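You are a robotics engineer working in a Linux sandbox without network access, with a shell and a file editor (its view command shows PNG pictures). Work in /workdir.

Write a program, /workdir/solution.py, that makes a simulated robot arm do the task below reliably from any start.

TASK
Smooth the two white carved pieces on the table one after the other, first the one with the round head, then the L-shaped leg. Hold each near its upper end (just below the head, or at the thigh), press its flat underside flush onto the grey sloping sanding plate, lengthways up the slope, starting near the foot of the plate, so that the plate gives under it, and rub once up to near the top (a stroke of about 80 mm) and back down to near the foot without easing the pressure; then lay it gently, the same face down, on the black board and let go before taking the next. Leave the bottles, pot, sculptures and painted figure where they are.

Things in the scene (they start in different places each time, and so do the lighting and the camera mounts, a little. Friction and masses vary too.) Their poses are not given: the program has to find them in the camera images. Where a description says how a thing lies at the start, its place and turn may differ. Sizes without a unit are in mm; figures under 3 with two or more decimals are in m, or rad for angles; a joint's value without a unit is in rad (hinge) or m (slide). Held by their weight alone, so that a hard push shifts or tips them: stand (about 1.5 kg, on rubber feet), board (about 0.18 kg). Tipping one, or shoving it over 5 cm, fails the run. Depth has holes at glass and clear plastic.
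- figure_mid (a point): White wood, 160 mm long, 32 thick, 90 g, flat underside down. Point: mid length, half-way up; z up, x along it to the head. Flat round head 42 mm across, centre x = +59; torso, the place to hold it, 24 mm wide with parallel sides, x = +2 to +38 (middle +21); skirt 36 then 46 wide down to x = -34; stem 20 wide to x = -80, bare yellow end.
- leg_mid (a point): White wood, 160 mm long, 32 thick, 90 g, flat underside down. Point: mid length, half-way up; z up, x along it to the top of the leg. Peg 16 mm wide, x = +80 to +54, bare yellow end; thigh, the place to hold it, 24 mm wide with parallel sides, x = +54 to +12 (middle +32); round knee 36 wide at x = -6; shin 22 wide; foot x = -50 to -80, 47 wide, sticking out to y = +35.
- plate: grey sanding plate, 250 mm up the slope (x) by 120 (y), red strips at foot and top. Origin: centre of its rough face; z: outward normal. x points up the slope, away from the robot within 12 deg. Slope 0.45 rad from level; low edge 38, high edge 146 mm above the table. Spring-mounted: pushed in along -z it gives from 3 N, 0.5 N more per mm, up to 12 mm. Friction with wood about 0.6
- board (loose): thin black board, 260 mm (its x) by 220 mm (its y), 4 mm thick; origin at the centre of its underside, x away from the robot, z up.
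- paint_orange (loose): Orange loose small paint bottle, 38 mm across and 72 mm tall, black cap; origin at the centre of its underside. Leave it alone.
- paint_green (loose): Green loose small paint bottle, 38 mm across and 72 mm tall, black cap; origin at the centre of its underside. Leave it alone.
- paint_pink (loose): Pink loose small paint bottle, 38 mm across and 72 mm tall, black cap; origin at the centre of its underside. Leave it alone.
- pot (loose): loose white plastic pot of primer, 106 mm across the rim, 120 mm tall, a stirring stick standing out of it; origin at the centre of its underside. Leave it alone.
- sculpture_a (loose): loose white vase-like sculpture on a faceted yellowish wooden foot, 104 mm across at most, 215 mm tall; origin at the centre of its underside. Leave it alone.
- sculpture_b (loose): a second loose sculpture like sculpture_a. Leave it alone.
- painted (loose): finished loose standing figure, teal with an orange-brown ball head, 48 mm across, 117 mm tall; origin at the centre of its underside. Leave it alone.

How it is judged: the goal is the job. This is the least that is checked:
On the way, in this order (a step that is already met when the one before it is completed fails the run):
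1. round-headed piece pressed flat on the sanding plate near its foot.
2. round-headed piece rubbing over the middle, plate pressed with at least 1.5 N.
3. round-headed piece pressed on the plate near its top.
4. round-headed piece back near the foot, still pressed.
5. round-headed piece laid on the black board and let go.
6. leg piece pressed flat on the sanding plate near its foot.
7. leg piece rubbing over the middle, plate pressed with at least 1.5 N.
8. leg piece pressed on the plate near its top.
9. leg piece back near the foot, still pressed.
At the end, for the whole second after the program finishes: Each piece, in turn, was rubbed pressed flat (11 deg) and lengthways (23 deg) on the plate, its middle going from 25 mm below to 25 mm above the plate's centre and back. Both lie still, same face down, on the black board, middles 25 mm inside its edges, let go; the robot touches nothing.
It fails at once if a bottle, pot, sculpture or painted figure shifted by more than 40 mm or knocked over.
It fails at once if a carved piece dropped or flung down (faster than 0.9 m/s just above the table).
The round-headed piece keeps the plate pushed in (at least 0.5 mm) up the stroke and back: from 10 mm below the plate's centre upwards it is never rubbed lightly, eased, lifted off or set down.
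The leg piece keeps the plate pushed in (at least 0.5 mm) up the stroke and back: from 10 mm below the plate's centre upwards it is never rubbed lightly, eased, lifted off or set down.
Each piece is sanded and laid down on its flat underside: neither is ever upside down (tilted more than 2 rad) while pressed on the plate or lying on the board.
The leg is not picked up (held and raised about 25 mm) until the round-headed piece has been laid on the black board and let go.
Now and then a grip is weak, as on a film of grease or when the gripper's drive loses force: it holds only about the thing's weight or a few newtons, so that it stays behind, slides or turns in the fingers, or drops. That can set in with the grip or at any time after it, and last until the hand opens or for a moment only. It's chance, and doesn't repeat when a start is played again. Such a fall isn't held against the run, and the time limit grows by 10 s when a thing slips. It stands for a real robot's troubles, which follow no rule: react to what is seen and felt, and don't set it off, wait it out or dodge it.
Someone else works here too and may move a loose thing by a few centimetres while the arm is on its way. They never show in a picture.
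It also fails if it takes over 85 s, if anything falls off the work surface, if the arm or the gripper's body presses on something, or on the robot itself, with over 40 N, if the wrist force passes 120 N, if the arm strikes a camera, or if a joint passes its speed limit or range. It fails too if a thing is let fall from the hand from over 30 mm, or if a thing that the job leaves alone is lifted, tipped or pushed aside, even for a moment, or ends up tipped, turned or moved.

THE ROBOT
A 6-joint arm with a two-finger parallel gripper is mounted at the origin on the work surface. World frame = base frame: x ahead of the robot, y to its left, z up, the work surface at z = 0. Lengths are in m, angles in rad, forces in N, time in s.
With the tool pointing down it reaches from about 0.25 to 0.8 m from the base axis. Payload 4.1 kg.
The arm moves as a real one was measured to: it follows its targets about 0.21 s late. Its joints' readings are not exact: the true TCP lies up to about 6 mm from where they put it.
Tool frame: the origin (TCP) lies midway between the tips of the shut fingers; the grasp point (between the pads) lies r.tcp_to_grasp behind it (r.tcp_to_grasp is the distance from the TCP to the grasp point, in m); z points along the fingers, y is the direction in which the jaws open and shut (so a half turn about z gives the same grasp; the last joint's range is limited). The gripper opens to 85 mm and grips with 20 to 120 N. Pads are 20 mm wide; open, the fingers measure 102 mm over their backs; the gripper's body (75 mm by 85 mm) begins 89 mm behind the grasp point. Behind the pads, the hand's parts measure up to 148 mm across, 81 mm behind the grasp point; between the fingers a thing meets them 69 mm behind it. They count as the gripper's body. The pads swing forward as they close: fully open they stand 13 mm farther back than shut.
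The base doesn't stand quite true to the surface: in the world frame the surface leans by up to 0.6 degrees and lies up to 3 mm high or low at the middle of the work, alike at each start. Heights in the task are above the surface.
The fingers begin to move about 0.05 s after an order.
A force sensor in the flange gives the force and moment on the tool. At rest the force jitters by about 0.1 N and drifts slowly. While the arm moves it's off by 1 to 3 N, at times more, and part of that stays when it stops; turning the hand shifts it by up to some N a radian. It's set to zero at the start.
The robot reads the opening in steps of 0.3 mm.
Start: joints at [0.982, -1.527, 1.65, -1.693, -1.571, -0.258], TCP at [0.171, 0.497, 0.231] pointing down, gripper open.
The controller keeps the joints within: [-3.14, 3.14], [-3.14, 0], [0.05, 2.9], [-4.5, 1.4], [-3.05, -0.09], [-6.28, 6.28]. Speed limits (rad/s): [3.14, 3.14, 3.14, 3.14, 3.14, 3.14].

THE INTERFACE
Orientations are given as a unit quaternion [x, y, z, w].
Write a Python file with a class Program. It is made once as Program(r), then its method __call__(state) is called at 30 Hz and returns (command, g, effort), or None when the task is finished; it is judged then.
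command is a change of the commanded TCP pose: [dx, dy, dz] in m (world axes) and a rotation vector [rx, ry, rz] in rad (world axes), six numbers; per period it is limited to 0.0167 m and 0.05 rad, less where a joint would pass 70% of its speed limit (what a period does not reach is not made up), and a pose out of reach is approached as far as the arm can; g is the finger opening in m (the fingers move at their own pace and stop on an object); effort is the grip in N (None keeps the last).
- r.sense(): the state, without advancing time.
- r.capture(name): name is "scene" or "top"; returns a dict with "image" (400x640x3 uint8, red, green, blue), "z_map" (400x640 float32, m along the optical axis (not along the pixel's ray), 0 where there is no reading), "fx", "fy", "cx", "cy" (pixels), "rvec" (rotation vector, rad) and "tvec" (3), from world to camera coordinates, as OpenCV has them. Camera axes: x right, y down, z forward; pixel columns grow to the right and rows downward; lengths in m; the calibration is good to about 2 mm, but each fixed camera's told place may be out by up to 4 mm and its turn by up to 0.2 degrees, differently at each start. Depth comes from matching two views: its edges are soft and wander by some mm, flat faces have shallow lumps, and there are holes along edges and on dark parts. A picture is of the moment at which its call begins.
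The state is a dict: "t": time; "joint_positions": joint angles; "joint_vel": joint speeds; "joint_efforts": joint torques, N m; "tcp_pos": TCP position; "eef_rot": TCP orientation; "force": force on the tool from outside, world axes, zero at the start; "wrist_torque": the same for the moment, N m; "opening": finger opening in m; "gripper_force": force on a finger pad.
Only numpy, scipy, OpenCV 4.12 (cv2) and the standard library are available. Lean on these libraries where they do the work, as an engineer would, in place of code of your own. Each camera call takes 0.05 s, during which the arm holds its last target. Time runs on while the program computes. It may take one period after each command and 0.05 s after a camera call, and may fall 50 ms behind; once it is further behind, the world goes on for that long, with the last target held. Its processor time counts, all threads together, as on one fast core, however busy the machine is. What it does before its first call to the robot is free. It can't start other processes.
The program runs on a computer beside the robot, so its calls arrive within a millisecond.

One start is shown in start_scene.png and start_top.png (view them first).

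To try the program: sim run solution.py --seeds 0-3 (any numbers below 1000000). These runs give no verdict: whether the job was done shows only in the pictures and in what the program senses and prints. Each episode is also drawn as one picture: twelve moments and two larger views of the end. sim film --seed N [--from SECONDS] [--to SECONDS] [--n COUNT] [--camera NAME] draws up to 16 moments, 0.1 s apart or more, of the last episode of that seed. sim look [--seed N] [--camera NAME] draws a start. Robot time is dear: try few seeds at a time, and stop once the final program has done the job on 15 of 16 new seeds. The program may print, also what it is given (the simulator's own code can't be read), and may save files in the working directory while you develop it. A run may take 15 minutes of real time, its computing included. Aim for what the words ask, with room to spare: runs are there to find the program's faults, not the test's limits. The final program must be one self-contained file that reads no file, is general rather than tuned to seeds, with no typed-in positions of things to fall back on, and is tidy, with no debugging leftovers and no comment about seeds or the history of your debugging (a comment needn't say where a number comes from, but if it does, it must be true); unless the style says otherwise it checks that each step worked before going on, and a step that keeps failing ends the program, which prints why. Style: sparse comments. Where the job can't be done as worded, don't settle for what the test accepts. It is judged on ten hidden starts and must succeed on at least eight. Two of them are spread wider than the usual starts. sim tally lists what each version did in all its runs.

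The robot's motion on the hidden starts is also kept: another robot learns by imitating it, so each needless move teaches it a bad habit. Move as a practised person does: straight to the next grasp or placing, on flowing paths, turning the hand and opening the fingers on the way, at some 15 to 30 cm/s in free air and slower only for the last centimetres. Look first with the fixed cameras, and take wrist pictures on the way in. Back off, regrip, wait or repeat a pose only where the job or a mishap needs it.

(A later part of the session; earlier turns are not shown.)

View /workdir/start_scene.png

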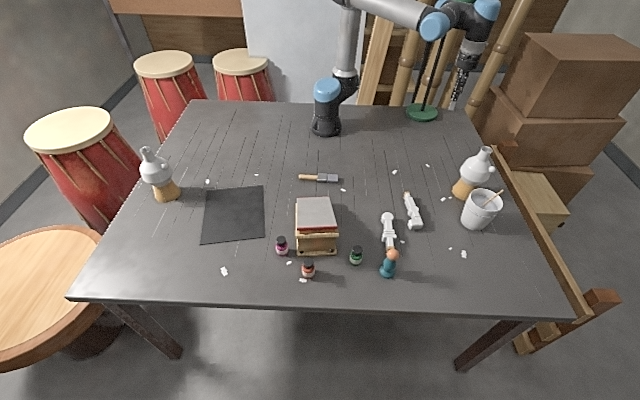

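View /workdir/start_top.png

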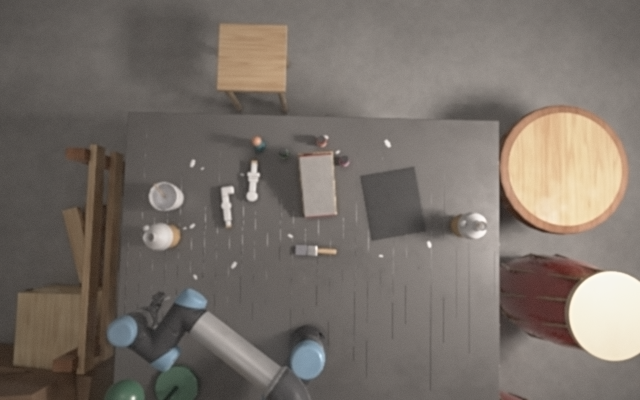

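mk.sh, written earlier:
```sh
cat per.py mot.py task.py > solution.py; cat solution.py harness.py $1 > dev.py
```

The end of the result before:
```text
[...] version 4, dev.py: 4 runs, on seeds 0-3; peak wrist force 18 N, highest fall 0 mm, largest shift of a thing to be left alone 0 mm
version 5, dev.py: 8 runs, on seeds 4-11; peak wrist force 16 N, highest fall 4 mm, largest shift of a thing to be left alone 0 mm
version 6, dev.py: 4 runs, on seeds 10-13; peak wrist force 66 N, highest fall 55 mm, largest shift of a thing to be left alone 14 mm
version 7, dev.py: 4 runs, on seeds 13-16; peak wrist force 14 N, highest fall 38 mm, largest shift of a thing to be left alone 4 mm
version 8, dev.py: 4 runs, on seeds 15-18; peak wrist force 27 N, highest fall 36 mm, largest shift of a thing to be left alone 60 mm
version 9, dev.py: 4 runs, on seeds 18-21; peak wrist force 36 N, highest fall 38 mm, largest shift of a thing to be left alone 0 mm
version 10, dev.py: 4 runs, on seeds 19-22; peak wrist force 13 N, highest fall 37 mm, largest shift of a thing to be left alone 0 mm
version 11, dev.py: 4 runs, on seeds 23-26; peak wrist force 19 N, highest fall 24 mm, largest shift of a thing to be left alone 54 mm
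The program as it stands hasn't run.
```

```bash
cd /workdir && sed -n 335,660p solution.py
```

```bash
cd /workdir && sed -n 660,962p solution.py
```

```bash
cd /workdir && cat harness.py; cat mk.sh; awk 'length>120{print FILENAME": "FNR": "length}' per.py mot.py task.py
```

```text
        above = inner[..., 2] - obstacles.height_at(inner)
        total = 0
        for camera in cameras:
            depth, pale = camera.behind(points)
            within, without = np.split(np.clip(depth / 0.008 + 0.5, 0, 1), 2, axis=1)
            seen = (within - without) * pale[:, :len(piece.skin)] * (above > 0.006)
            total = total + (seen - 0.7 * (1 - within)).mean(1)
        return total / len(cameras) - np.clip(-above / 0.01 - 1.5, 0, 1).mean(1)

    moves = np.vstack([np.zeros(6), np.eye(6)[freedoms], -np.eye(6)[freedoms]])
    R, p = seeds
    best = np.argsort(-score(R, p))[:keep]
    R, p, size, rows = R[best], p[best], np.full(len(best), 0.005), np.arange(len(best))
    for _ in range(22):
        steps = size[:, None, None] * moves
        spin = Rot.from_rotvec(steps[..., 3:].reshape(-1, 3) / 0.05).as_matrix().reshape(len(R), -1, 3, 3)
        tried_R = spin @ R[:, None]
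        tried_p = p[:, None] + steps[..., :3] + (R[:, None] - tried_R) @ (UP * THICK / 2)
        values = score(tried_R.reshape(-1, 3, 3), tried_p.reshape(-1, 3)).reshape(len(R), -1)
        choice = values.argmax(1)
        R, p, size = tried_R[rows, choice], tried_p[rows, choice], np.where(choice == 0, size / 2, size)
        if size.max() < 0.0005:
            break
    best = values.max(1).argmax()
    return values[best].max(), Pose(p[best], R[best])


def fit_held(cameras, obstacles, piece, hand, held):
    """Where the piece sits in the hand: it can slide between the pads and swing about them. Returns None unless
    that fits clearly better than the pose it was thought to have."""
    pad = -PAD_REACH * UP
    swings = Rot.from_rotvec(np.outer(np.arange(-12, 3) * 0.18, held.R[:, 1])).as_matrix()
    slides = np.array(list(itertools.product((0, -0.012, 0.012), (-0.004, 0.004), (0, -0.008, 0.008))))
    R = np.repeat(swings @ held.R, len(slides), axis=0)
    p = ((pad + swings @ (held.p - pad))[:, None] + slides).reshape(-1, 3)
    score, pose = fit_solid(cameras, obstacles, piece, (R, p), hand, [0, 1, 2, 4], 4)
    errors = np.array(list(itertools.product((0,), (-0.004, 0.004), (-0.002, 0.002, 0.005))))
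    unmoved, _ = fit_solid(cameras, obstacles, piece, (np.array([held.R] * 6), held.p + errors), hand, [0, 1], 3)
    return pose if score > max(unmoved, 0) + 0.1 else None


def fit_fallen(cameras, obstacles, piece, hand):
    """Looks for a piece, on any of its sides, among the points that stand out from the known things."""
    p = np.vstack([camera.cloud(1) for camera in cameras])
    p = p[(p > (*WORK_MIN, 0.017)).all(1) & (p < (*WORK_MAX, 0.19)).all(1)]
    on_arm = near_hand(p, hand) | (np.hypot(p[:, 0], p[:, 1]) < np.where(p[:, 2] > 0.06, 0.27, 0.12))
    p = p[(p[:, 2] > obstacles.height_at(p) + 0.012) & ~on_arm]
    row, column = obstacles.cells(p)
    counts = np.zeros(obstacles.heights.shape, np.float32)
    np.add.at(counts, (row, column), 1)
    labels = cv2.connectedComponents(grow(cv2.blur(counts, (3, 3)) > 0.8, 5).astype(np.uint8))[1][row, column]
    sizes = np.bincount(labels, minlength=2)
    fits = [(0.0, None)]
    for label in 1 + np.argsort(-sizes[1:])[:2]:
        if sizes[label] < 60:
            break
        cluster = p[labels == label]
        axis = np.linalg.eigh(np.cov(cluster.T))[1][:, 2]
        frame = Pose(cluster.mean(0) - 0.01 * UP, turn("z", np.arctan2(axis[1], axis[0])) @ turn("y", -np.arcsin(axis[2])))
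        for quarters in range(4):
            R = np.array([turn("z", half_turn) @ turn("x", quarters * np.pi / 2) for half_turn in (0, np.pi)] * 5)
            places = np.outer(np.arange(10) // 2 - 2, (0.012, 0, 0)) - R[:, :, 2] * THICK / 2
            score, pose = fit_solid(cameras, obstacles, piece, (R, places), frame, [0, 1, 2, 4, 5], 3)
            fits.append((score * (1 if quarters else 1.15), frame * pose))
    return max(fits, key=lambda fit: fit[0])


def near_hand(points, hand):
    local = hand.inv()(points)
    return (local[:, 2] < 0.02) & (np.hypot(local[:, 0], local[:, 1]) < np.clip(0.05 - local[:, 2], 0, 0.11))


def plate_pose(x, y, z, yaw):
    return Pose((x, y, z), turn("z", yaw) @ turn("y", -SLOPE))


def guess_plate(camera):
    """The place where most points fit a plane of the plate's slope."""
    p = camera.cloud(2)
    p = p[(p > (*WORK_MIN, 0.04)).all(1) & (p < (*WORK_MAX, 0.145)).all(1)]
    best = p[:0]
    for yaw in np.arange(-0.35, 0.36, 0.07):
        offset = p @ plate_pose(0, 0, 0, yaw).R[:, 2]
        counts, edges = np.histogram(offset, np.arange(-0.7, 0.3, 0.004))
        on = p[abs(offset - edges[np.convolve(counts, np.ones(3), "same").argmax()] - 0.002) < 0.008]
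        if len(on) > len(best):
            best, pose = on, plate_pose(*np.median(on, axis=0), yaw)
    return pose if len(best) else None


def fit_plate(cameras, plate):
    """Refines the plate's pose from its face and edges. Returns a score (up to 1) and the pose."""
    weights = PLATE.weights(PLATE.fine)
    for _ in range(2):
        sheet = Sheet(plate, (-0.19, -0.13), (0.19, 0.13), 0.0033)
        heights = [camera.view(sheet)[0] for camera in cameras]
        inner = PLATE.distance(sheet.xy) < -0.015
        face = [h[inner & (abs(h) < 0.025)] for h in heights]
        rises = [np.median(f) if len(f) > 100 else None for f in face]
        maps = [np.where(h - rise < 0.015, np.clip((h - rise + 0.014) / 0.007, -1, 1), 0).astype(np.float32)
                for h, rise in zip(heights, rises) if rise is not None]
        if not maps:
            return 0.0, plate
        merged = np.mean(maps, axis=0)
        score, shift = climb(lambda poses: sheet.match(merged, poses, PLATE.fine, weights), (0, 0, 0), 0.008)
        fitted = plate * planar(*shift, np.mean([rise for rise in rises if rise is not None]))
        centre = fitted.p + fitted.R[:, 0] * (PLATE_HEIGHT - fitted.p[2]) / np.sin(SLOPE)
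        plate = plate_pose(*centre, fitted.yaw)
    return score / weights.clip(0).sum(), plate


def board_rim(reach, count):
    """Pairs of points just inside and just outside the board's edges."""
    along = np.linspace(-0.85, 0.85, count)
    sides = [(np.array(n), np.array(n[::-1])) for n in ((1, 0), (-1, 0), (0, 1), (0, -1))]
    return [np.vstack([(n + along[:, None] * t) * BOARD_HALF + n * d for n, t in sides]).astype(np.float32)
            for d in (-reach, reach)]


def fit_board(cameras, low, high, yaws):
    """Finds the board as a rectangle that is darker inside than outside. Returns a score (up to 1) and its pose."""
    sheet = Sheet(Pose(), low, high, 0.004)
    shades = []
    for camera in cameras:
        height, colour = camera.view(sheet, BOARD_THICK / 2)
        shade = np.log(cv2.GaussianBlur(colour.astype(np.float32).mean(2), (3, 3), 0) + 5)
        shade[grow(abs(cv2.blur(np.nan_to_num(height), (3, 3))) > 0.017, 3)] = np.nan
        shade[[0, -1]] = shade[:, [0, -1]] = np.nan
        shades.append(shade)

    def contrast(rim, full):
        def score(poses):
            steps = [sheet.sample(s, poses, rim[1]) - sheet.sample(s, poses, rim[0]) for s in shades]
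            return np.nan_to_num(np.clip(np.array(steps) / full, -1, 1)).mean(2).clip(0).mean(0)
        return score

    places = sheet.xy[::5, ::5].reshape(-1, 2)
    places = places[((places > sheet.low + 0.11) & (places < np.array(high) - 0.11)).all(1)]
    seeds = sweep(contrast(board_rim(0.016, 4), 0.2), places, yaws, 4)
    seeds = [climb(contrast(board_rim(0.012, 10), 0.3), seed, 0.008)[1] for seed in seeds]
    score, pose = max((climb(contrast(board_rim(0.005, 14), 0.3), seed) for seed in seeds), key=lambda fit: fit[0])
    return score, planar(*pose, BOARD_THICK)


# ---------------------------------------------------------------- paths
# A hand pose is six numbers: the TCP's x, y, z, then yaw (not wrapped), pitch and roll away from pointing down.

DOWN = np.diag([1.0, -1.0, -1.0])
SPEED, ACCELERATION = 0.29, 0.9
METRIC = np.array([1, 1, 1, 0.21, 0.21, 0.21])  # metres of travel that a radian of turn counts for
MARGIN = 0.025


def hand_rotations(hands):
    return Rot.from_euler("ZYX", hands[..., 3:].reshape(-1, 3)).as_matrix().reshape(*hands.shape[:-1], 3, 3) @ DOWN


def to_pose(hand):
    return Pose(hand[:3], hand_rotations(hand))


def to_hand(pose, near_yaw):
    yaw, pitch, roll = Rot.from_matrix(pose.R @ DOWN).as_euler("ZYX")
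    return np.r_[pose.p, near_yaw + wrap(yaw - near_yaw), pitch, roll]


def shifted(hand, step):
    return hand + np.r_[step, 0, 0, 0]


def overreach(hands):
    """How far the wrist is nearer to the base, or farther from it, than suits the arm."""
    wrists = hands[..., :3] - 0.335 * hand_rotations(hands)[..., 2]
    return np.maximum(abs(np.hypot(wrists[..., 0], wrists[..., 1]) - 0.53) - 0.27, 0)


def hand_spheres(opening):
    """Rows of x, y, z, radius in the tool frame."""
    half = opening / 2
    finger = [(half + 0.004, -0.011, 0.011), (half + 0.005, -0.032, 0.012), (half + 0.006, -0.055, 0.013),
              (half + 0.016, -0.088, 0.02), (0.054, -0.108, 0.021), (0.054, -0.13, 0.02)]
    return np.array([(0, side * y, z, radius) for y, z, radius in finger for side in (-1, 1)]
                    + [(0, 0, -z, 0.047) for z in (0.145, 0.185, 0.225)] + [(0, 0, -0.375, 0.15)])


def piece_spheres(piece, held):
    xy = [(x, 0) for x in np.linspace(-0.065, 0.065, 6)] + [(-0.065, 0.018)] * (piece.outline is LEG)
    return np.c_[held(np.c_[xy, np.full(len(xy), THICK / 2)]), np.full(len(xy), 0.019)]


class Obstacles:
    """A height map of the things on the table, and distances to them."""
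    CELL = 0.005
    LEVELS = np.arange(0.02, 0.245, 0.01, dtype=np.float32)

    def __init__(self, cameras, hand, plate):
        self.sheet = Sheet(Pose(), WORK_MIN, WORK_MAX, self.CELL)
        p = np.vstack([camera.cloud(1) for camera in cameras])
        p = p[(p > (*WORK_MIN, 0.016)).all(1) & (p < (*WORK_MAX, 0.235)).all(1)]
        p = p[~near_hand(p, hand) & (np.hypot(p[:, 0], p[:, 1]) > 0.24)]
        self.heights = np.zeros(self.sheet.xy.shape[:2], np.float32)
        np.maximum.at(self.heights, self.cells(p), p[:, 2])
        self.heights[cv2.blur((self.heights > 0).astype(np.float32), (3, 3)) < 0.3] = 0
        self.heights = cv2.morphologyEx(self.heights, cv2.MORPH_CLOSE, np.ones((3, 3)))
        # Depth misses the rims of tall things and the stick in the pot.
        off_plate = PLATE.distance(planar(*flatten(plate)).inv()(np.insert(self.sheet.xy, 2, 0, 2))) > 0.025
        tall = np.where((self.heights > 0.1) & off_plate, np.maximum(self.heights, 0.18), 0).astype(np.float32)
        self.heights = np.maximum(self.heights, cv2.dilate(tall, cv2.getStructuringElement(cv2.MORPH_CROSS, (3, 3))))
        self.distances = None

    def cells(self, points):
        return tuple(((points[..., i] - float(WORK_MIN[i])) / self.CELL + 0.5).astype(np.int32).clip(0, size - 1)
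                     for i, size in zip((1, 0), self.heights.shape))

    def height_at(self, points):
        return self.heights[self.cells(points)]

    def mark(self, piece, present):
        """Enters a piece that lies flat, or takes it out."""
        local = piece.pose.inv()(np.insert(self.sheet.xy, 2, piece.pose.p[2], 2))
        near = (abs(local[..., 0]) < 0.11) & (abs(local[..., 1]) < 0.07) & (self.heights < THICK + 0.025)
        near[near] = piece.outline.distance(local[near]) < (0.003 if present else 0.018)
        self.heights[near] = (THICK + BOARD_THICK) * present
        self.distances = None

    def clearance(self, hands, spheres):
        """Least distance from the spheres to anything, for each hand pose."""
        if self.distances is None:
            self.distances = np.dstack([
                cv2.distanceTransform((self.heights < z - 0.005).astype(np.uint8), cv2.DIST_L2, 5).clip(0, 99)
                for z in self.LEVELS]) * np.float32(self.CELL)
        p = spheres[:, :3] @ np.swapaxes(hand_rotations(hands), -1, -2) + hands[..., None, :3]
        cells = self.cells(p)
        beside = self.distances[cells]
        above = np.maximum(p[..., 2:].astype(np.float32) - self.LEVELS, 0)
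        sunk = np.clip(self.heights[cells] - p[..., 2], 0, 0.03)
        return (np.sqrt((beside * beside + above * above).min(-1)) - sunk - spheres[:, 3]).min(-1)


def smoothstep(u):
    u = np.clip(u, 0, 1)
    return u * u * (3 - 2 * u)


def arc(start, leave, end, arrive, shape, count):
    """A curve that leaves along one direction and arrives against another, turning the hand on the way."""
    reach_out, reach_in, bow, (turn_from, turn_to) = shape
    u = np.linspace(0, 1, count)[:, None]
    a, b = start[:3], end[:3]
    across = np.cross(UP, b - a) / max(np.linalg.norm(b - a), 0.1)
    points = ((1 - u) ** 3 * a + 3 * u * (1 - u) ** 2 * (a + reach_out * leave)
              + 3 * u ** 2 * (1 - u) * (b + reach_in * arrive) + u ** 3 * b + 16 * (u * (1 - u)) ** 2 * bow * across)
    return np.c_[points, start[3:] + smoothstep((u - turn_from) / (turn_to - turn_from)) * (end - start)[3:]]


def route(obstacles, spheres, start, lead_out, end, lead_in):
    """The shortest of a family of paths that keeps clear. It leaves straight along lead_out (which may be zero)
    and comes in straight against lead_in."""
    a, b = shifted(start, lead_out), shifted(end, lead_in)
    leave, arrive = (lead / np.linalg.norm(lead) if lead.any() else UP for lead in (lead_out, lead_in))
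    size, first = min(1.0, np.linalg.norm((b - a) * METRIC) / 0.2), 0.04 * lead_out.any()
    found = []
    for outs, ins, bows in (((first, 0.07, 0.11, 0.17), (0.04, 0.07, 0.11, 0.17), (0,)),
                            ((first, 0.09, 0.17), (0.04, 0.09, 0.17), (-0.04, 0.04, -0.09, 0.09)),
                            ((first, 0.12, 0.3), (0.07, 0.24, 0.38), (0, -0.07, 0.07, -0.16, 0.16))):
        shapes = list(itertools.product(size * np.array(outs), size * np.array(ins), bows, ((0, 1), (0.35, 1), (0, 0.7))))
        paths = np.array([arc(a, leave, b, arrive, shape, 24) for shape in shapes])
        lengths = np.linalg.norm(np.diff(paths, axis=1) * METRIC, axis=2).sum(1)
        clear = obstacles.clearance(paths, spheres)
        from_a, from_b = (np.linalg.norm(paths[..., :3] - hand[:3], axis=2) for hand in (a, b))
        wanted = np.minimum(MARGIN, np.minimum(clear[:, :1] + 0.2 * from_a, clear[:, -1:] + 0.2 * from_b))
        lack = np.maximum(wanted - clear, 0).max(1)
        found += zip(lengths + 1000 * lack ** 2, lack, shapes)
        _, lack, shape = min(found)
        if lack < 0.006:
            break
    return np.vstack([start, arc(a, leave, b, arrive, shape, 80), end])


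def timed(path, first=0.0, last=0.0, top=SPEED, ease=4.0):
    """The path's poses period by period, starting and ending at the given speeds and easing off near the end."""
    along = np.r_[0, np.cumsum(np.linalg.norm(np.diff(path, axis=0) * METRIC, axis=1))]
    s = np.linspace(0, max(along[-1], 1e-6), int(along[-1] / 0.002) + 4)
    path = np.array([np.interp(s, along, column) for column in path.T]).T
    bend = np.linalg.norm(np.gradient(np.gradient(path * METRIC, s, axis=0), s, axis=0), axis=1)
    bend = np.convolve(np.pad(bend, 3, "edge"), np.ones(7) / 7, "valid")
    limit = np.minimum(np.sqrt(ACCELERATION / (bend + 1e-6)), np.minimum(top, 0.03 + ease * (s[-1] - s))) ** 2
    limit[0], limit[-1] = first ** 2, last ** 2
    gain = 2 * ACCELERATION * s
    limit = np.minimum.accumulate(limit - gain) + gain
    speed = np.sqrt(np.maximum(np.minimum.accumulate((limit + gain)[::-1])[::-1] - gain, 0))
    t = np.r_[0, np.cumsum(2 * np.diff(s) / (speed[1:] + speed[:-1]))]
    ticks = np.linspace(0, t[-1], int(np.ceil(t[-1] / DT)) + 1)[1:]
    return np.array([np.interp(ticks, t, column) for column in path.T]).T


def creep(hand, direction, distance, speed):
    return [shifted(hand, direction * d) for d in np.arange(1, distance / (speed * DT)) * speed * DT]


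def lean_of(held):
    """The pitch of the held piece when the hand points straight down; negative if its lower end hangs."""
    return np.arctan2(held.R[2, 0], -held.R[2, 2])


def laying(held, spot, near_yaw):
    """Hand poses that lay the piece on the spot. One that hangs steeply is stood on its end and lowered about it,
    the hand leaning along as far as it may."""
    lean, hand = lean_of(held), held.inv()
    pad, edge = hand(-PAD_REACH * UP), Pose((0.08 * np.sign(lean), 0, 0))
    hands = []
    for u in np.linspace(0, 1, 12) if abs(lean) > 0.5 else [1]:
        pose = spot * edge * Pose(R=turn("y", lean * (1 - u))) * edge.inv()
        R = pose.R @ turn("y", np.sign(lean) * max(0, abs(lean) * u - 0.7)) @ hand.R
        hands.append(to_hand(Pose(pose(pad) + PAD_REACH * R[:, 2], R), near_yaw))
        near_yaw = hands[-1][3]
    return np.array(hands)


# ---------------------------------------------------------------- the job

GRIP, LIGHT_GRIP = 80.0, 20.0
JAW_GAP, EMPTY_GAP = 0.054, 0.006
TIP_HEIGHT = 0.009  # of the fingertips above the piece's underside
HALF_STROKE, RUB_SPEED = 0.04, 0.08
PRESS_DEPTH = 0.007  # 6.5 N on the sprung plate
```

```text
PRESS_DEPTH = 0.007  # 6.5 N on the sprung plate
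MAX_MISHAPS = 8
STILL = np.zeros(3)


class Mishap(Exception):
    """A step went wrong and is to be tried again."""


class Failure(Exception):
    """The job cannot go on."""


class Program:
    def __init__(self, r):
        self.r = r
        self.pieces = [Piece("round-headed piece", FIGURE, [(23, 0, 24), (-57, 0, 20), (59, 0, 42)]),
                       Piece("leg", LEG, [(31, 0, 24), (-36, 0, 22), (-65, 11.5, 47), (67, 0, 16)])]
        self.jaws, self.effort = JAW_GAP, GRIP
        self.spread = JAW_GAP  # the opening with which the piece was taken and is let go
        self.held = None  # the piece's pose in the tool frame while it is gripped
        self.grip_felt, self.look_due = None, np.inf
        self.way_out = STILL  # the straight lead with which the next path has to begin
        self.trim = self.trim_wanted = STILL  # from the hand's place by its joints to its place as seen
        self.touch, self.odd_touch = 0.0, np.inf  # heights over the seen plate at which it was felt
        self.caution = 0.0  # room added round a grasp after a bump
        self.forces = deque(maxlen=14)
        self.job = self.run()

    def __call__(self, state):
        self.state = state
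        try:
            return next(self.job, None)
        except Failure as failure:
            print(f"Stopped: {failure}.")
            return None

    def run(self):
        self.survey()
        mishaps = 0
        while True:
            piece = next((piece for piece in self.pieces if not piece.laid), None)
            try:
                if piece is None:
                    yield from self.withdraw(0.07)
                    self.look("scene")
                    self.check_laid()
                    print("Both pieces are sanded and lie on the board.")
                    return
                yield from self.advance(piece)
            except Mishap as mishap:
                print(f"{self.state['t']:.1f} s: {mishap}.")
                mishaps += 1
                if mishaps > MAX_MISHAPS:
                    raise Failure(f"too many mishaps, the last being that {mishap}")

    def advance(self, piece):
        """Does what the piece needs next."""
        if self.held is not None:
            if piece.sanded:
                yield from self.lay_on_board(piece)
            else:
                yield from self.set_aside(piece)
        elif piece.lost:
            yield from self.search(piece)
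        elif piece.pose.R[2, 2] < 0.7:
            yield from self.roll_over(piece)
        else:
            well_held = yield from self.pick(piece)
            if well_held and not piece.sanded:
                yield from self.sand(piece)

    # ------------------------------------------------------------ sensing

    @property
    def tcp(self):
        read = Pose(self.state["tcp_pos"], Rot.from_quat(self.state["eef_rot"]).as_matrix())
        return (self.table.inv() * read).moved(self.trim)

    def look(self, *names):
        cameras = [camera for camera in self.cameras if camera.name in names]
        for camera in cameras:
            camera.take(self.r.capture(camera.name))
        return cameras

    def survey(self):
        self.cameras = cameras = [Camera(name, self.r.capture(name)) for name in ("scene", "top")]
        self.table = level(cameras)
        self.sent = self.table * self.tcp
        offsets = []
        for piece, (score, piece.pose) in zip(self.pieces, find_pieces(cameras, self.pieces)):
            if score < 0.6:
                raise Failure(f"the {piece.name} is not to be seen")
            fits = [fit_near([camera], piece, piece.pose, reach=0) for camera in cameras]
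            if min(score for score, _ in fits) > 0.7 and gap(fits[0][1], fits[1][1]) < 0.025:
                offsets.append(fits[0][1].p - fits[1][1].p)
                piece.pose.p = (fits[0][1].p + fits[1][1].p) / 2
        if offsets:  # each camera is taken to be half to blame for their disagreement
            for camera, share in zip(cameras, (-0.5, 0.5)):
                camera.pose = camera.pose.moved(share * np.mean(offsets, axis=0))
        guess = guess_plate(cameras[1])
        score, self.plate = fit_plate(cameras, guess) if guess else (0, None)
        if score < 0.45:
            raise Failure("the sanding plate is not to be seen")
        score, self.board = fit_board(cameras, WORK_MIN, WORK_MAX, np.arange(-15, 16) * 0.1)
        if score < 0.25:
            raise Failure("the board is not to be seen")
        self.trim = self.trim_wanted = wrist_error(cameras[0], self.tcp)
        self.hand = to_hand(self.tcp, 0)
        self.obstacles = Obstacles(cameras, self.tcp, self.plate)

    def resting_force(self):
        """The force a moment ago. The sensor wanders, so contact is judged against this."""
        return np.median(list(self.forces)[:-4] or self.forces, axis=0)

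    def push(self, normal, zero):
        """The least and the greatest force along the normal in the last two periods."""
        pushes = (np.array(self.forces)[-2:] - zero) @ normal
        return pushes.min(), pushes.max()

    def height_over(self, surface):
        """Of the held piece's underside, below the pads."""
        return (surface.inv() * self.tcp * self.held)((self.held.inv().p[0], 0, 0))[2]

    def check_bump(self, piece):
        if len(self.forces) > 4 and np.linalg.norm(self.forces[-1] - self.resting_force()) > 10.0:
            self.hand, self.way_out = shifted(to_hand(self.tcp, self.hand[3]), 0.005 * UP), 0.03 * UP
            self.look_due, piece.lost = self.state["t"], self.held is None
            self.caution += 0.006
            self.forces.clear()
            raise Mishap("the hand met something")

    def grips(self, width):
        """Whether the fingers are firmly shut on something this wide. Under load they read some 4 mm narrow."""
        return -0.009 < self.state["opening"] - width < 0.0015 and self.state["gripper_force"] > GRIP / 3

    def check_held(self, piece):
        """Raises if the fingers are empty. Returns whether the grip feels different from before."""
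        felt = np.array([self.state["opening"], self.state["gripper_force"]])
        if felt[0] < EMPTY_GAP:
            piece.pose, piece.lost, self.held = self.tcp * self.held, True, None
            raise Mishap(f"the {piece.name} slipped out of the fingers")
        changed = (abs(felt - self.grip_felt) > (0.0008, 3.0)).any()
        if changed:
            self.grip_felt = felt
        return changed

    def inspect(self, piece):
        """Looks at the piece in the fingers. Returns whether it has shifted there, and if so notes its new pose."""
        held = fit_held(self.look("scene"), self.obstacles, piece, self.tcp, self.held)
        if held is None:
            return False
        pad = self.held.inv()(-PAD_REACH * UP)
        slide = held(pad) - self.held(pad)
        change = max(abs(wrap(lean_of(held) - lean_of(self.held))) / 0.08, abs(slide[2]) / 0.009)
        if change < (2 if piece.slipped else 1):
            return False
        self.held, piece.slipped = held.moved((0, -slide[1], 0)), True
        return True

    def watch_grip(self, piece, need_firm):
        """Called each period while carrying: a change in the grip is followed by a look at the piece."""
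        if self.check_held(piece):
            self.look_due = min(self.look_due, self.state["t"] + 0.12)
        if self.state["t"] > self.look_due:
            self.look_due = np.inf
            if self.inspect(piece):
                raise Mishap(f"the {piece.name} shifted in the fingers")
            if need_firm and not self.grips(piece.holds[0, 2]):
                raise Mishap("the grip gave way")

    def follow_board(self):
        """Notes from the last scene picture whether the board has been moved."""
        middle, yaws = self.board.p[:2], self.board.yaw + np.arange(-3, 4) * 0.1
        score, board = fit_board(self.cameras[:1], middle - 0.2, middle + 0.2, yaws)
        if score > 0.5 and gap(board, self.board) > 0.01:
            self.board = board

    def on_board(self, pose):
        local = self.board.inv() * pose
        return (abs(local.p[:2]) < BOARD_HALF - 0.035).all() and local.R[2, 2] > 0.98

    def check_laid(self):
        """Checks in the last scene picture that a piece just laid on the board does lie there."""
        for piece in self.pieces:
            if piece.laid and not piece.checked:
                self.follow_board()
                score, pose = fit_near(self.cameras[:1], piece, piece.pose)
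                self.obstacles.mark(piece, False)
                if score < 0.65 or not self.on_board(pose):
                    piece.laid, piece.lost = False, True
                    raise Mishap(f"the {piece.name} is not seen where it was laid")
                piece.pose, piece.checked = pose, True
                self.obstacles.mark(piece, True)

    def track(self, piece):
        """Looks again at the piece that is about to be taken. Returns whether it has been moved."""
        score, pose = fit_near(self.look("scene"), piece, piece.pose)
        self.trim_wanted = self.trim + 0.7 * wrist_error(self.cameras[0], self.tcp)
        if score > 0.7 and gap(pose, piece.pose) < 0.009:
            return False
        self.look("top")
        score, pose = fit_near(self.cameras, piece, piece.pose)
        if score < 0.55:
            piece.lost = True
            raise Mishap(f"the {piece.name} is no longer where it lay")
        if gap(pose, piece.pose) < 0.007:
            return False
        piece.pose = pose
        return True

    # ------------------------------------------------------------ moving

    def step(self, hand):
        self.trim = self.trim + np.clip(self.trim_wanted - self.trim, -0.0004, 0.0004)
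        goal = self.table * to_pose(hand).moved(-self.trim)
        move, spin = goal.p - self.sent.p, Rot.from_matrix(goal.R @ self.sent.R.T).as_rotvec()
        move *= 0.016 / max(np.linalg.norm(move), 0.016)
        spin *= 0.049 / max(np.linalg.norm(spin), 0.049)
        self.sent = Pose(self.sent.p + move, Rot.from_rotvec(spin).as_matrix() @ self.sent.R)
        self.hand = hand
        yield np.r_[move, spin], self.jaws, self.effort
        self.forces.append(self.table.R.T @ self.state["force"])

    def follow(self, hands):
        for hand in hands:
            yield from self.step(hand)

    def wait(self, done, seconds):
        for _ in range(round(seconds / DT)):
            if done():
                break
            yield from self.step(self.hand)

    def settle(self, within, piece=None):
        """Waits for the lagging arm. Motion cut off at a joint's limit is not made up, so it is asked for again."""
        for period in range(48):
            if gap(self.tcp, to_pose(self.hand)) < within:
                return
            if period == 22:
                self.sent = self.table * self.tcp.moved(-self.trim)
            yield from self.step(self.hand)
            if piece:
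                self.check_bump(piece)
        raise Mishap("the arm did not get to where it was sent")

    def plan(self, goal, lead_in, piece=None):
        spheres = hand_spheres(self.state["opening"] if piece else self.jaws)
        if piece:
            spheres = np.vstack([spheres, piece_spheres(piece, self.held)])
        way_out, self.way_out = self.way_out, STILL
        return route(self.obstacles, spheres, self.hand, way_out, goal, lead_in)

    def withdraw(self, distance):
        goal = shifted(self.hand, -distance * to_pose(self.hand).R[:, 2])
        yield from self.follow(timed(np.array([self.hand, goal]), ease=20))
        yield from self.settle(0.015)
        self.way_out = STILL

    def open_hand(self, opening):
        self.jaws, self.effort, self.held = opening, GRIP, None
        yield from self.wait(lambda: self.state["opening"] > opening - 0.014, 1.0)
        self.way_out = -0.035 * to_pose(self.hand).R[:, 2]

    def unwound(self, hand):
        """The same pose, a whole turn further round if the last joint could not otherwise reach it."""
        now = to_hand(self.tcp, self.hand[3])
        swing = np.arctan2(hand[1], hand[0]) - np.arctan2(now[1], now[0])
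        joint = self.state["joint_positions"][5] + swing - (hand[3] - now[3])
        return hand + 2 * np.pi * np.sign(joint) * (abs(joint) > 5.3) * np.eye(6)[3]

    # ------------------------------------------------------------ steps

    def choose_grasp(self, piece, seats):
        """Seats are pairs of a width and a frame on the piece, at the fingertips, with z up and x along it. The hand
        leans, opens less or leaves the first seat only where something stands close. Returns the seat's index, the
        hand pose and the opening."""
        leans = np.array([0, 0.2, -0.2, 0.38, -0.33])
        options = []
        for index, (width, seat) in enumerate(seats):
            grips = [seat * Pose((-0.0115 * np.tan(lean), 0, 0.004 * abs(lean)), turn("y", lean) @ DOWN) for lean in leans]
            poses = [piece.pose * grip for grip in grips]
            descents = np.array([[shifted(to_hand(pose, 0), -d * pose.R[:, 2]) for d in (0, 0.02, 0.04)] for pose in poses])
            posture = 2 * abs(leans) + 2 * abs(descents[:, 0, 4]) + 400 * overreach(descents[:, 0]) + 8 * (index > 0)
            if index == 0 and not piece.sanded:
                folded = overreach(np.array([to_hand(self.plate * Pose((-HALF_STROKE, 0, 0)) * grip, 0) for grip in grips]))
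                posture += 400 * np.maximum(folded - min(folded[0], 0.03), 0)
            for spare in (0.03, 0.02):
                spheres = hand_spheres(width + spare)[0 if piece.flat else 2:]  # on a slope the tips are meant to be close
                rooms = self.obstacles.clearance(descents, spheres).min(1) - self.caution
                costs = posture + 400 * np.maximum(0.016 - rooms, 0) + 3000 * np.maximum(0.006 - rooms, 0) + (spare < 0.03)
                options += [(cost, room, index, pose, width + spare) for cost, room, pose in zip(costs, rooms, poses)]
            if min(option[0] for option in options) < 8:
                break
        _, room, index, pose, jaws = min(options, key=lambda option: option[0])
        if room + self.caution < -0.008:
            raise Failure(f"there is no room for the hand at the {piece.name}")
        hands = [self.unwound(to_hand(pose * Pose(R=turn("z", half_turn)), self.hand[3])) for half_turn in (0, np.pi)]

        def turning(hand):
            at_plate = self.unwound(np.r_[self.plate.p, hand[3] + wrap(self.plate.yaw - piece.pose.yaw), 0, 0])
            return abs(hand[3] - self.hand[3]) + abs(at_plate[3] - hand[3])
```

```text


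import pickle as _pk, os as _os, time as _tm
_Base = Program
_fh=fit_held
def fit_held(c,o,piece,hand,held):
    h=_fh(c,o,piece,hand,held)
    if h is None: return h
    pad=held.inv()(-PAD_REACH*UP);sl=h(pad)-held(pad)
    print('  inspect lean %.0f'%(np.degrees(lean_of(h))),(sl*1e3).round())
    return h
class _R:
    def __init__(s, r, o): s.r, s.o, s.tcp_to_grasp = r, o, r.tcp_to_grasp
    def sense(s): return s.r.sense()
    def capture(s, n):
        c = s.r.capture(n)
        s.o._shots.append((s.o._st['t'], n, c, s.o._st, len(s.o._log)))
        return c
class Program(_Base):
    def rub(s,piece,touch,zero):
        print('  t=%.1f touch %.1f'%(s._st['t'],touch*1e3))
        n=len(s._log)
        try: yield from super().rub(piece,touch,zero)
        finally:
            F=[(s.table.R.T@l['force']-zero)@s.plate.R[:,2] for l in s._log[n+4:]] or [0]
            X=[(s.plate.inv()*s.table.inv()*Pose(l['tcp_pos'],Rot.from_quat(l['eef_rot']).as_matrix())*(s.held or Pose())).p[0] for l in s._log[n:]] or [0]
            print('  rub F %.1f..%.1f x %.0f %.0f %.0f'%(min(F),max(F),X[0]*1e3,max(X)*1e3,X[-1]*1e3))
    def track(s,piece):
        o=piece.pose; r=super().track(piece)
        if r: print('  t=%.1f moved'%s._st['t'],((flatten(piece.pose)-flatten(o))*[1e3,1e3,57]).round(1))
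        return r
    def choose_grasp(s,piece,seat):
        i,h,j=super().choose_grasp(piece,seat)
        print('  grasp %d pitch %.2f jaws %.3f clear %.3f'%(i,h[4],j,s.obstacles.clearance(h[None],hand_spheres(j))[0]))
        return i,h,j
    def open_hand(s,*a):
        if s.held is not None: print('  t=%.1f release at %.1f'%(s._st['t'],s.height_over(Pose())*1e3))
        yield from super().open_hand(*a)
    def check_laid(s):
        for p in s.pieces:
            if p.laid and not p.checked:
                sc,q=fit_near(s.cameras[:1],p,p.pose)
                print('  laid %.2f'%sc,q and (flatten(p.pose.inv()*q)*[1e3,1e3,57]).round(1),'on board',q and (s.board.inv()(q.p)[:2]*1e3).round(),'from yaw %.2f'%p.yaw0)
        super().check_laid()
    def close_on(s,piece,w):
        piece.yaw0=piece.pose.yaw
        yield from super().close_on(piece,w)
    def check_held(s,piece):
        r=super().check_held(piece)
        if r and s._st['t']>getattr(s,'_lf',0)+.5: s._lf=s._st['t'];print('  t=%.1f felt'%s._st['t'],s.grip_felt.round(4))
        return r
    def find(s,piece,clear_view):
        p=super().find(piece,clear_view)
        print('  t=%.1f find'%s._st['t'],clear_view,p and ((p.p*1e3).round(),Rot.from_matrix(p.R).as_euler('ZYX',True).round()))
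        return p
    def __init__(s, r):
        s._log, s._shots = [], []
        super().__init__(_R(r, s))
    def __call__(s, st):
        s._st = st
        t=_tm.process_time()
        try:
            out = super().__call__(st)
        except Exception:
            import traceback; print(traceback.format_exc()); out=None
        g=s.job; names=[]
        while g is not None and hasattr(g,'gi_code'):
            names.append(g.gi_code.co_name); g=g.gi_yieldfrom
        s._log.append(dict(st, hand=getattr(s,'hand',None), sent=s.sent.p.copy(), note=getattr(s,'note','/'.join(names[1:-1])), out=out, cpu=_tm.process_time()-t))
        if out is not None and '_inject' in globals(): out=_inject(s,st,out,names)
        if out is None:
            f='/workdir/logs/%d_%d.pkl'%(int(_tm.time())%100000,_os.getpid())
            P=lambda p:(p.p,p.R)
            _pk.dump(dict(log=s._log,shots=s._shots,table=P(s.table),plate=P(s.plate),board=P(s.board),H=s.obstacles.heights,cams=[(P(c.pose),c.scale) for c in s.cameras]),open(f,'wb'))
            print('log',f)
        return out
cat per.py mot.py task.py > solution.py; cat solution.py harness.py $1 > dev.py
per.py: 325: 127
per.py: 393: 123
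mot.py: 124: 122
task.py: 289: 123
task.py: 291: 124
task.py: 294: 124
task.py: 297: 123
task.py: 299: 123
task.py: 340: 124
task.py: 571: 123
task.py: 574: 124
```

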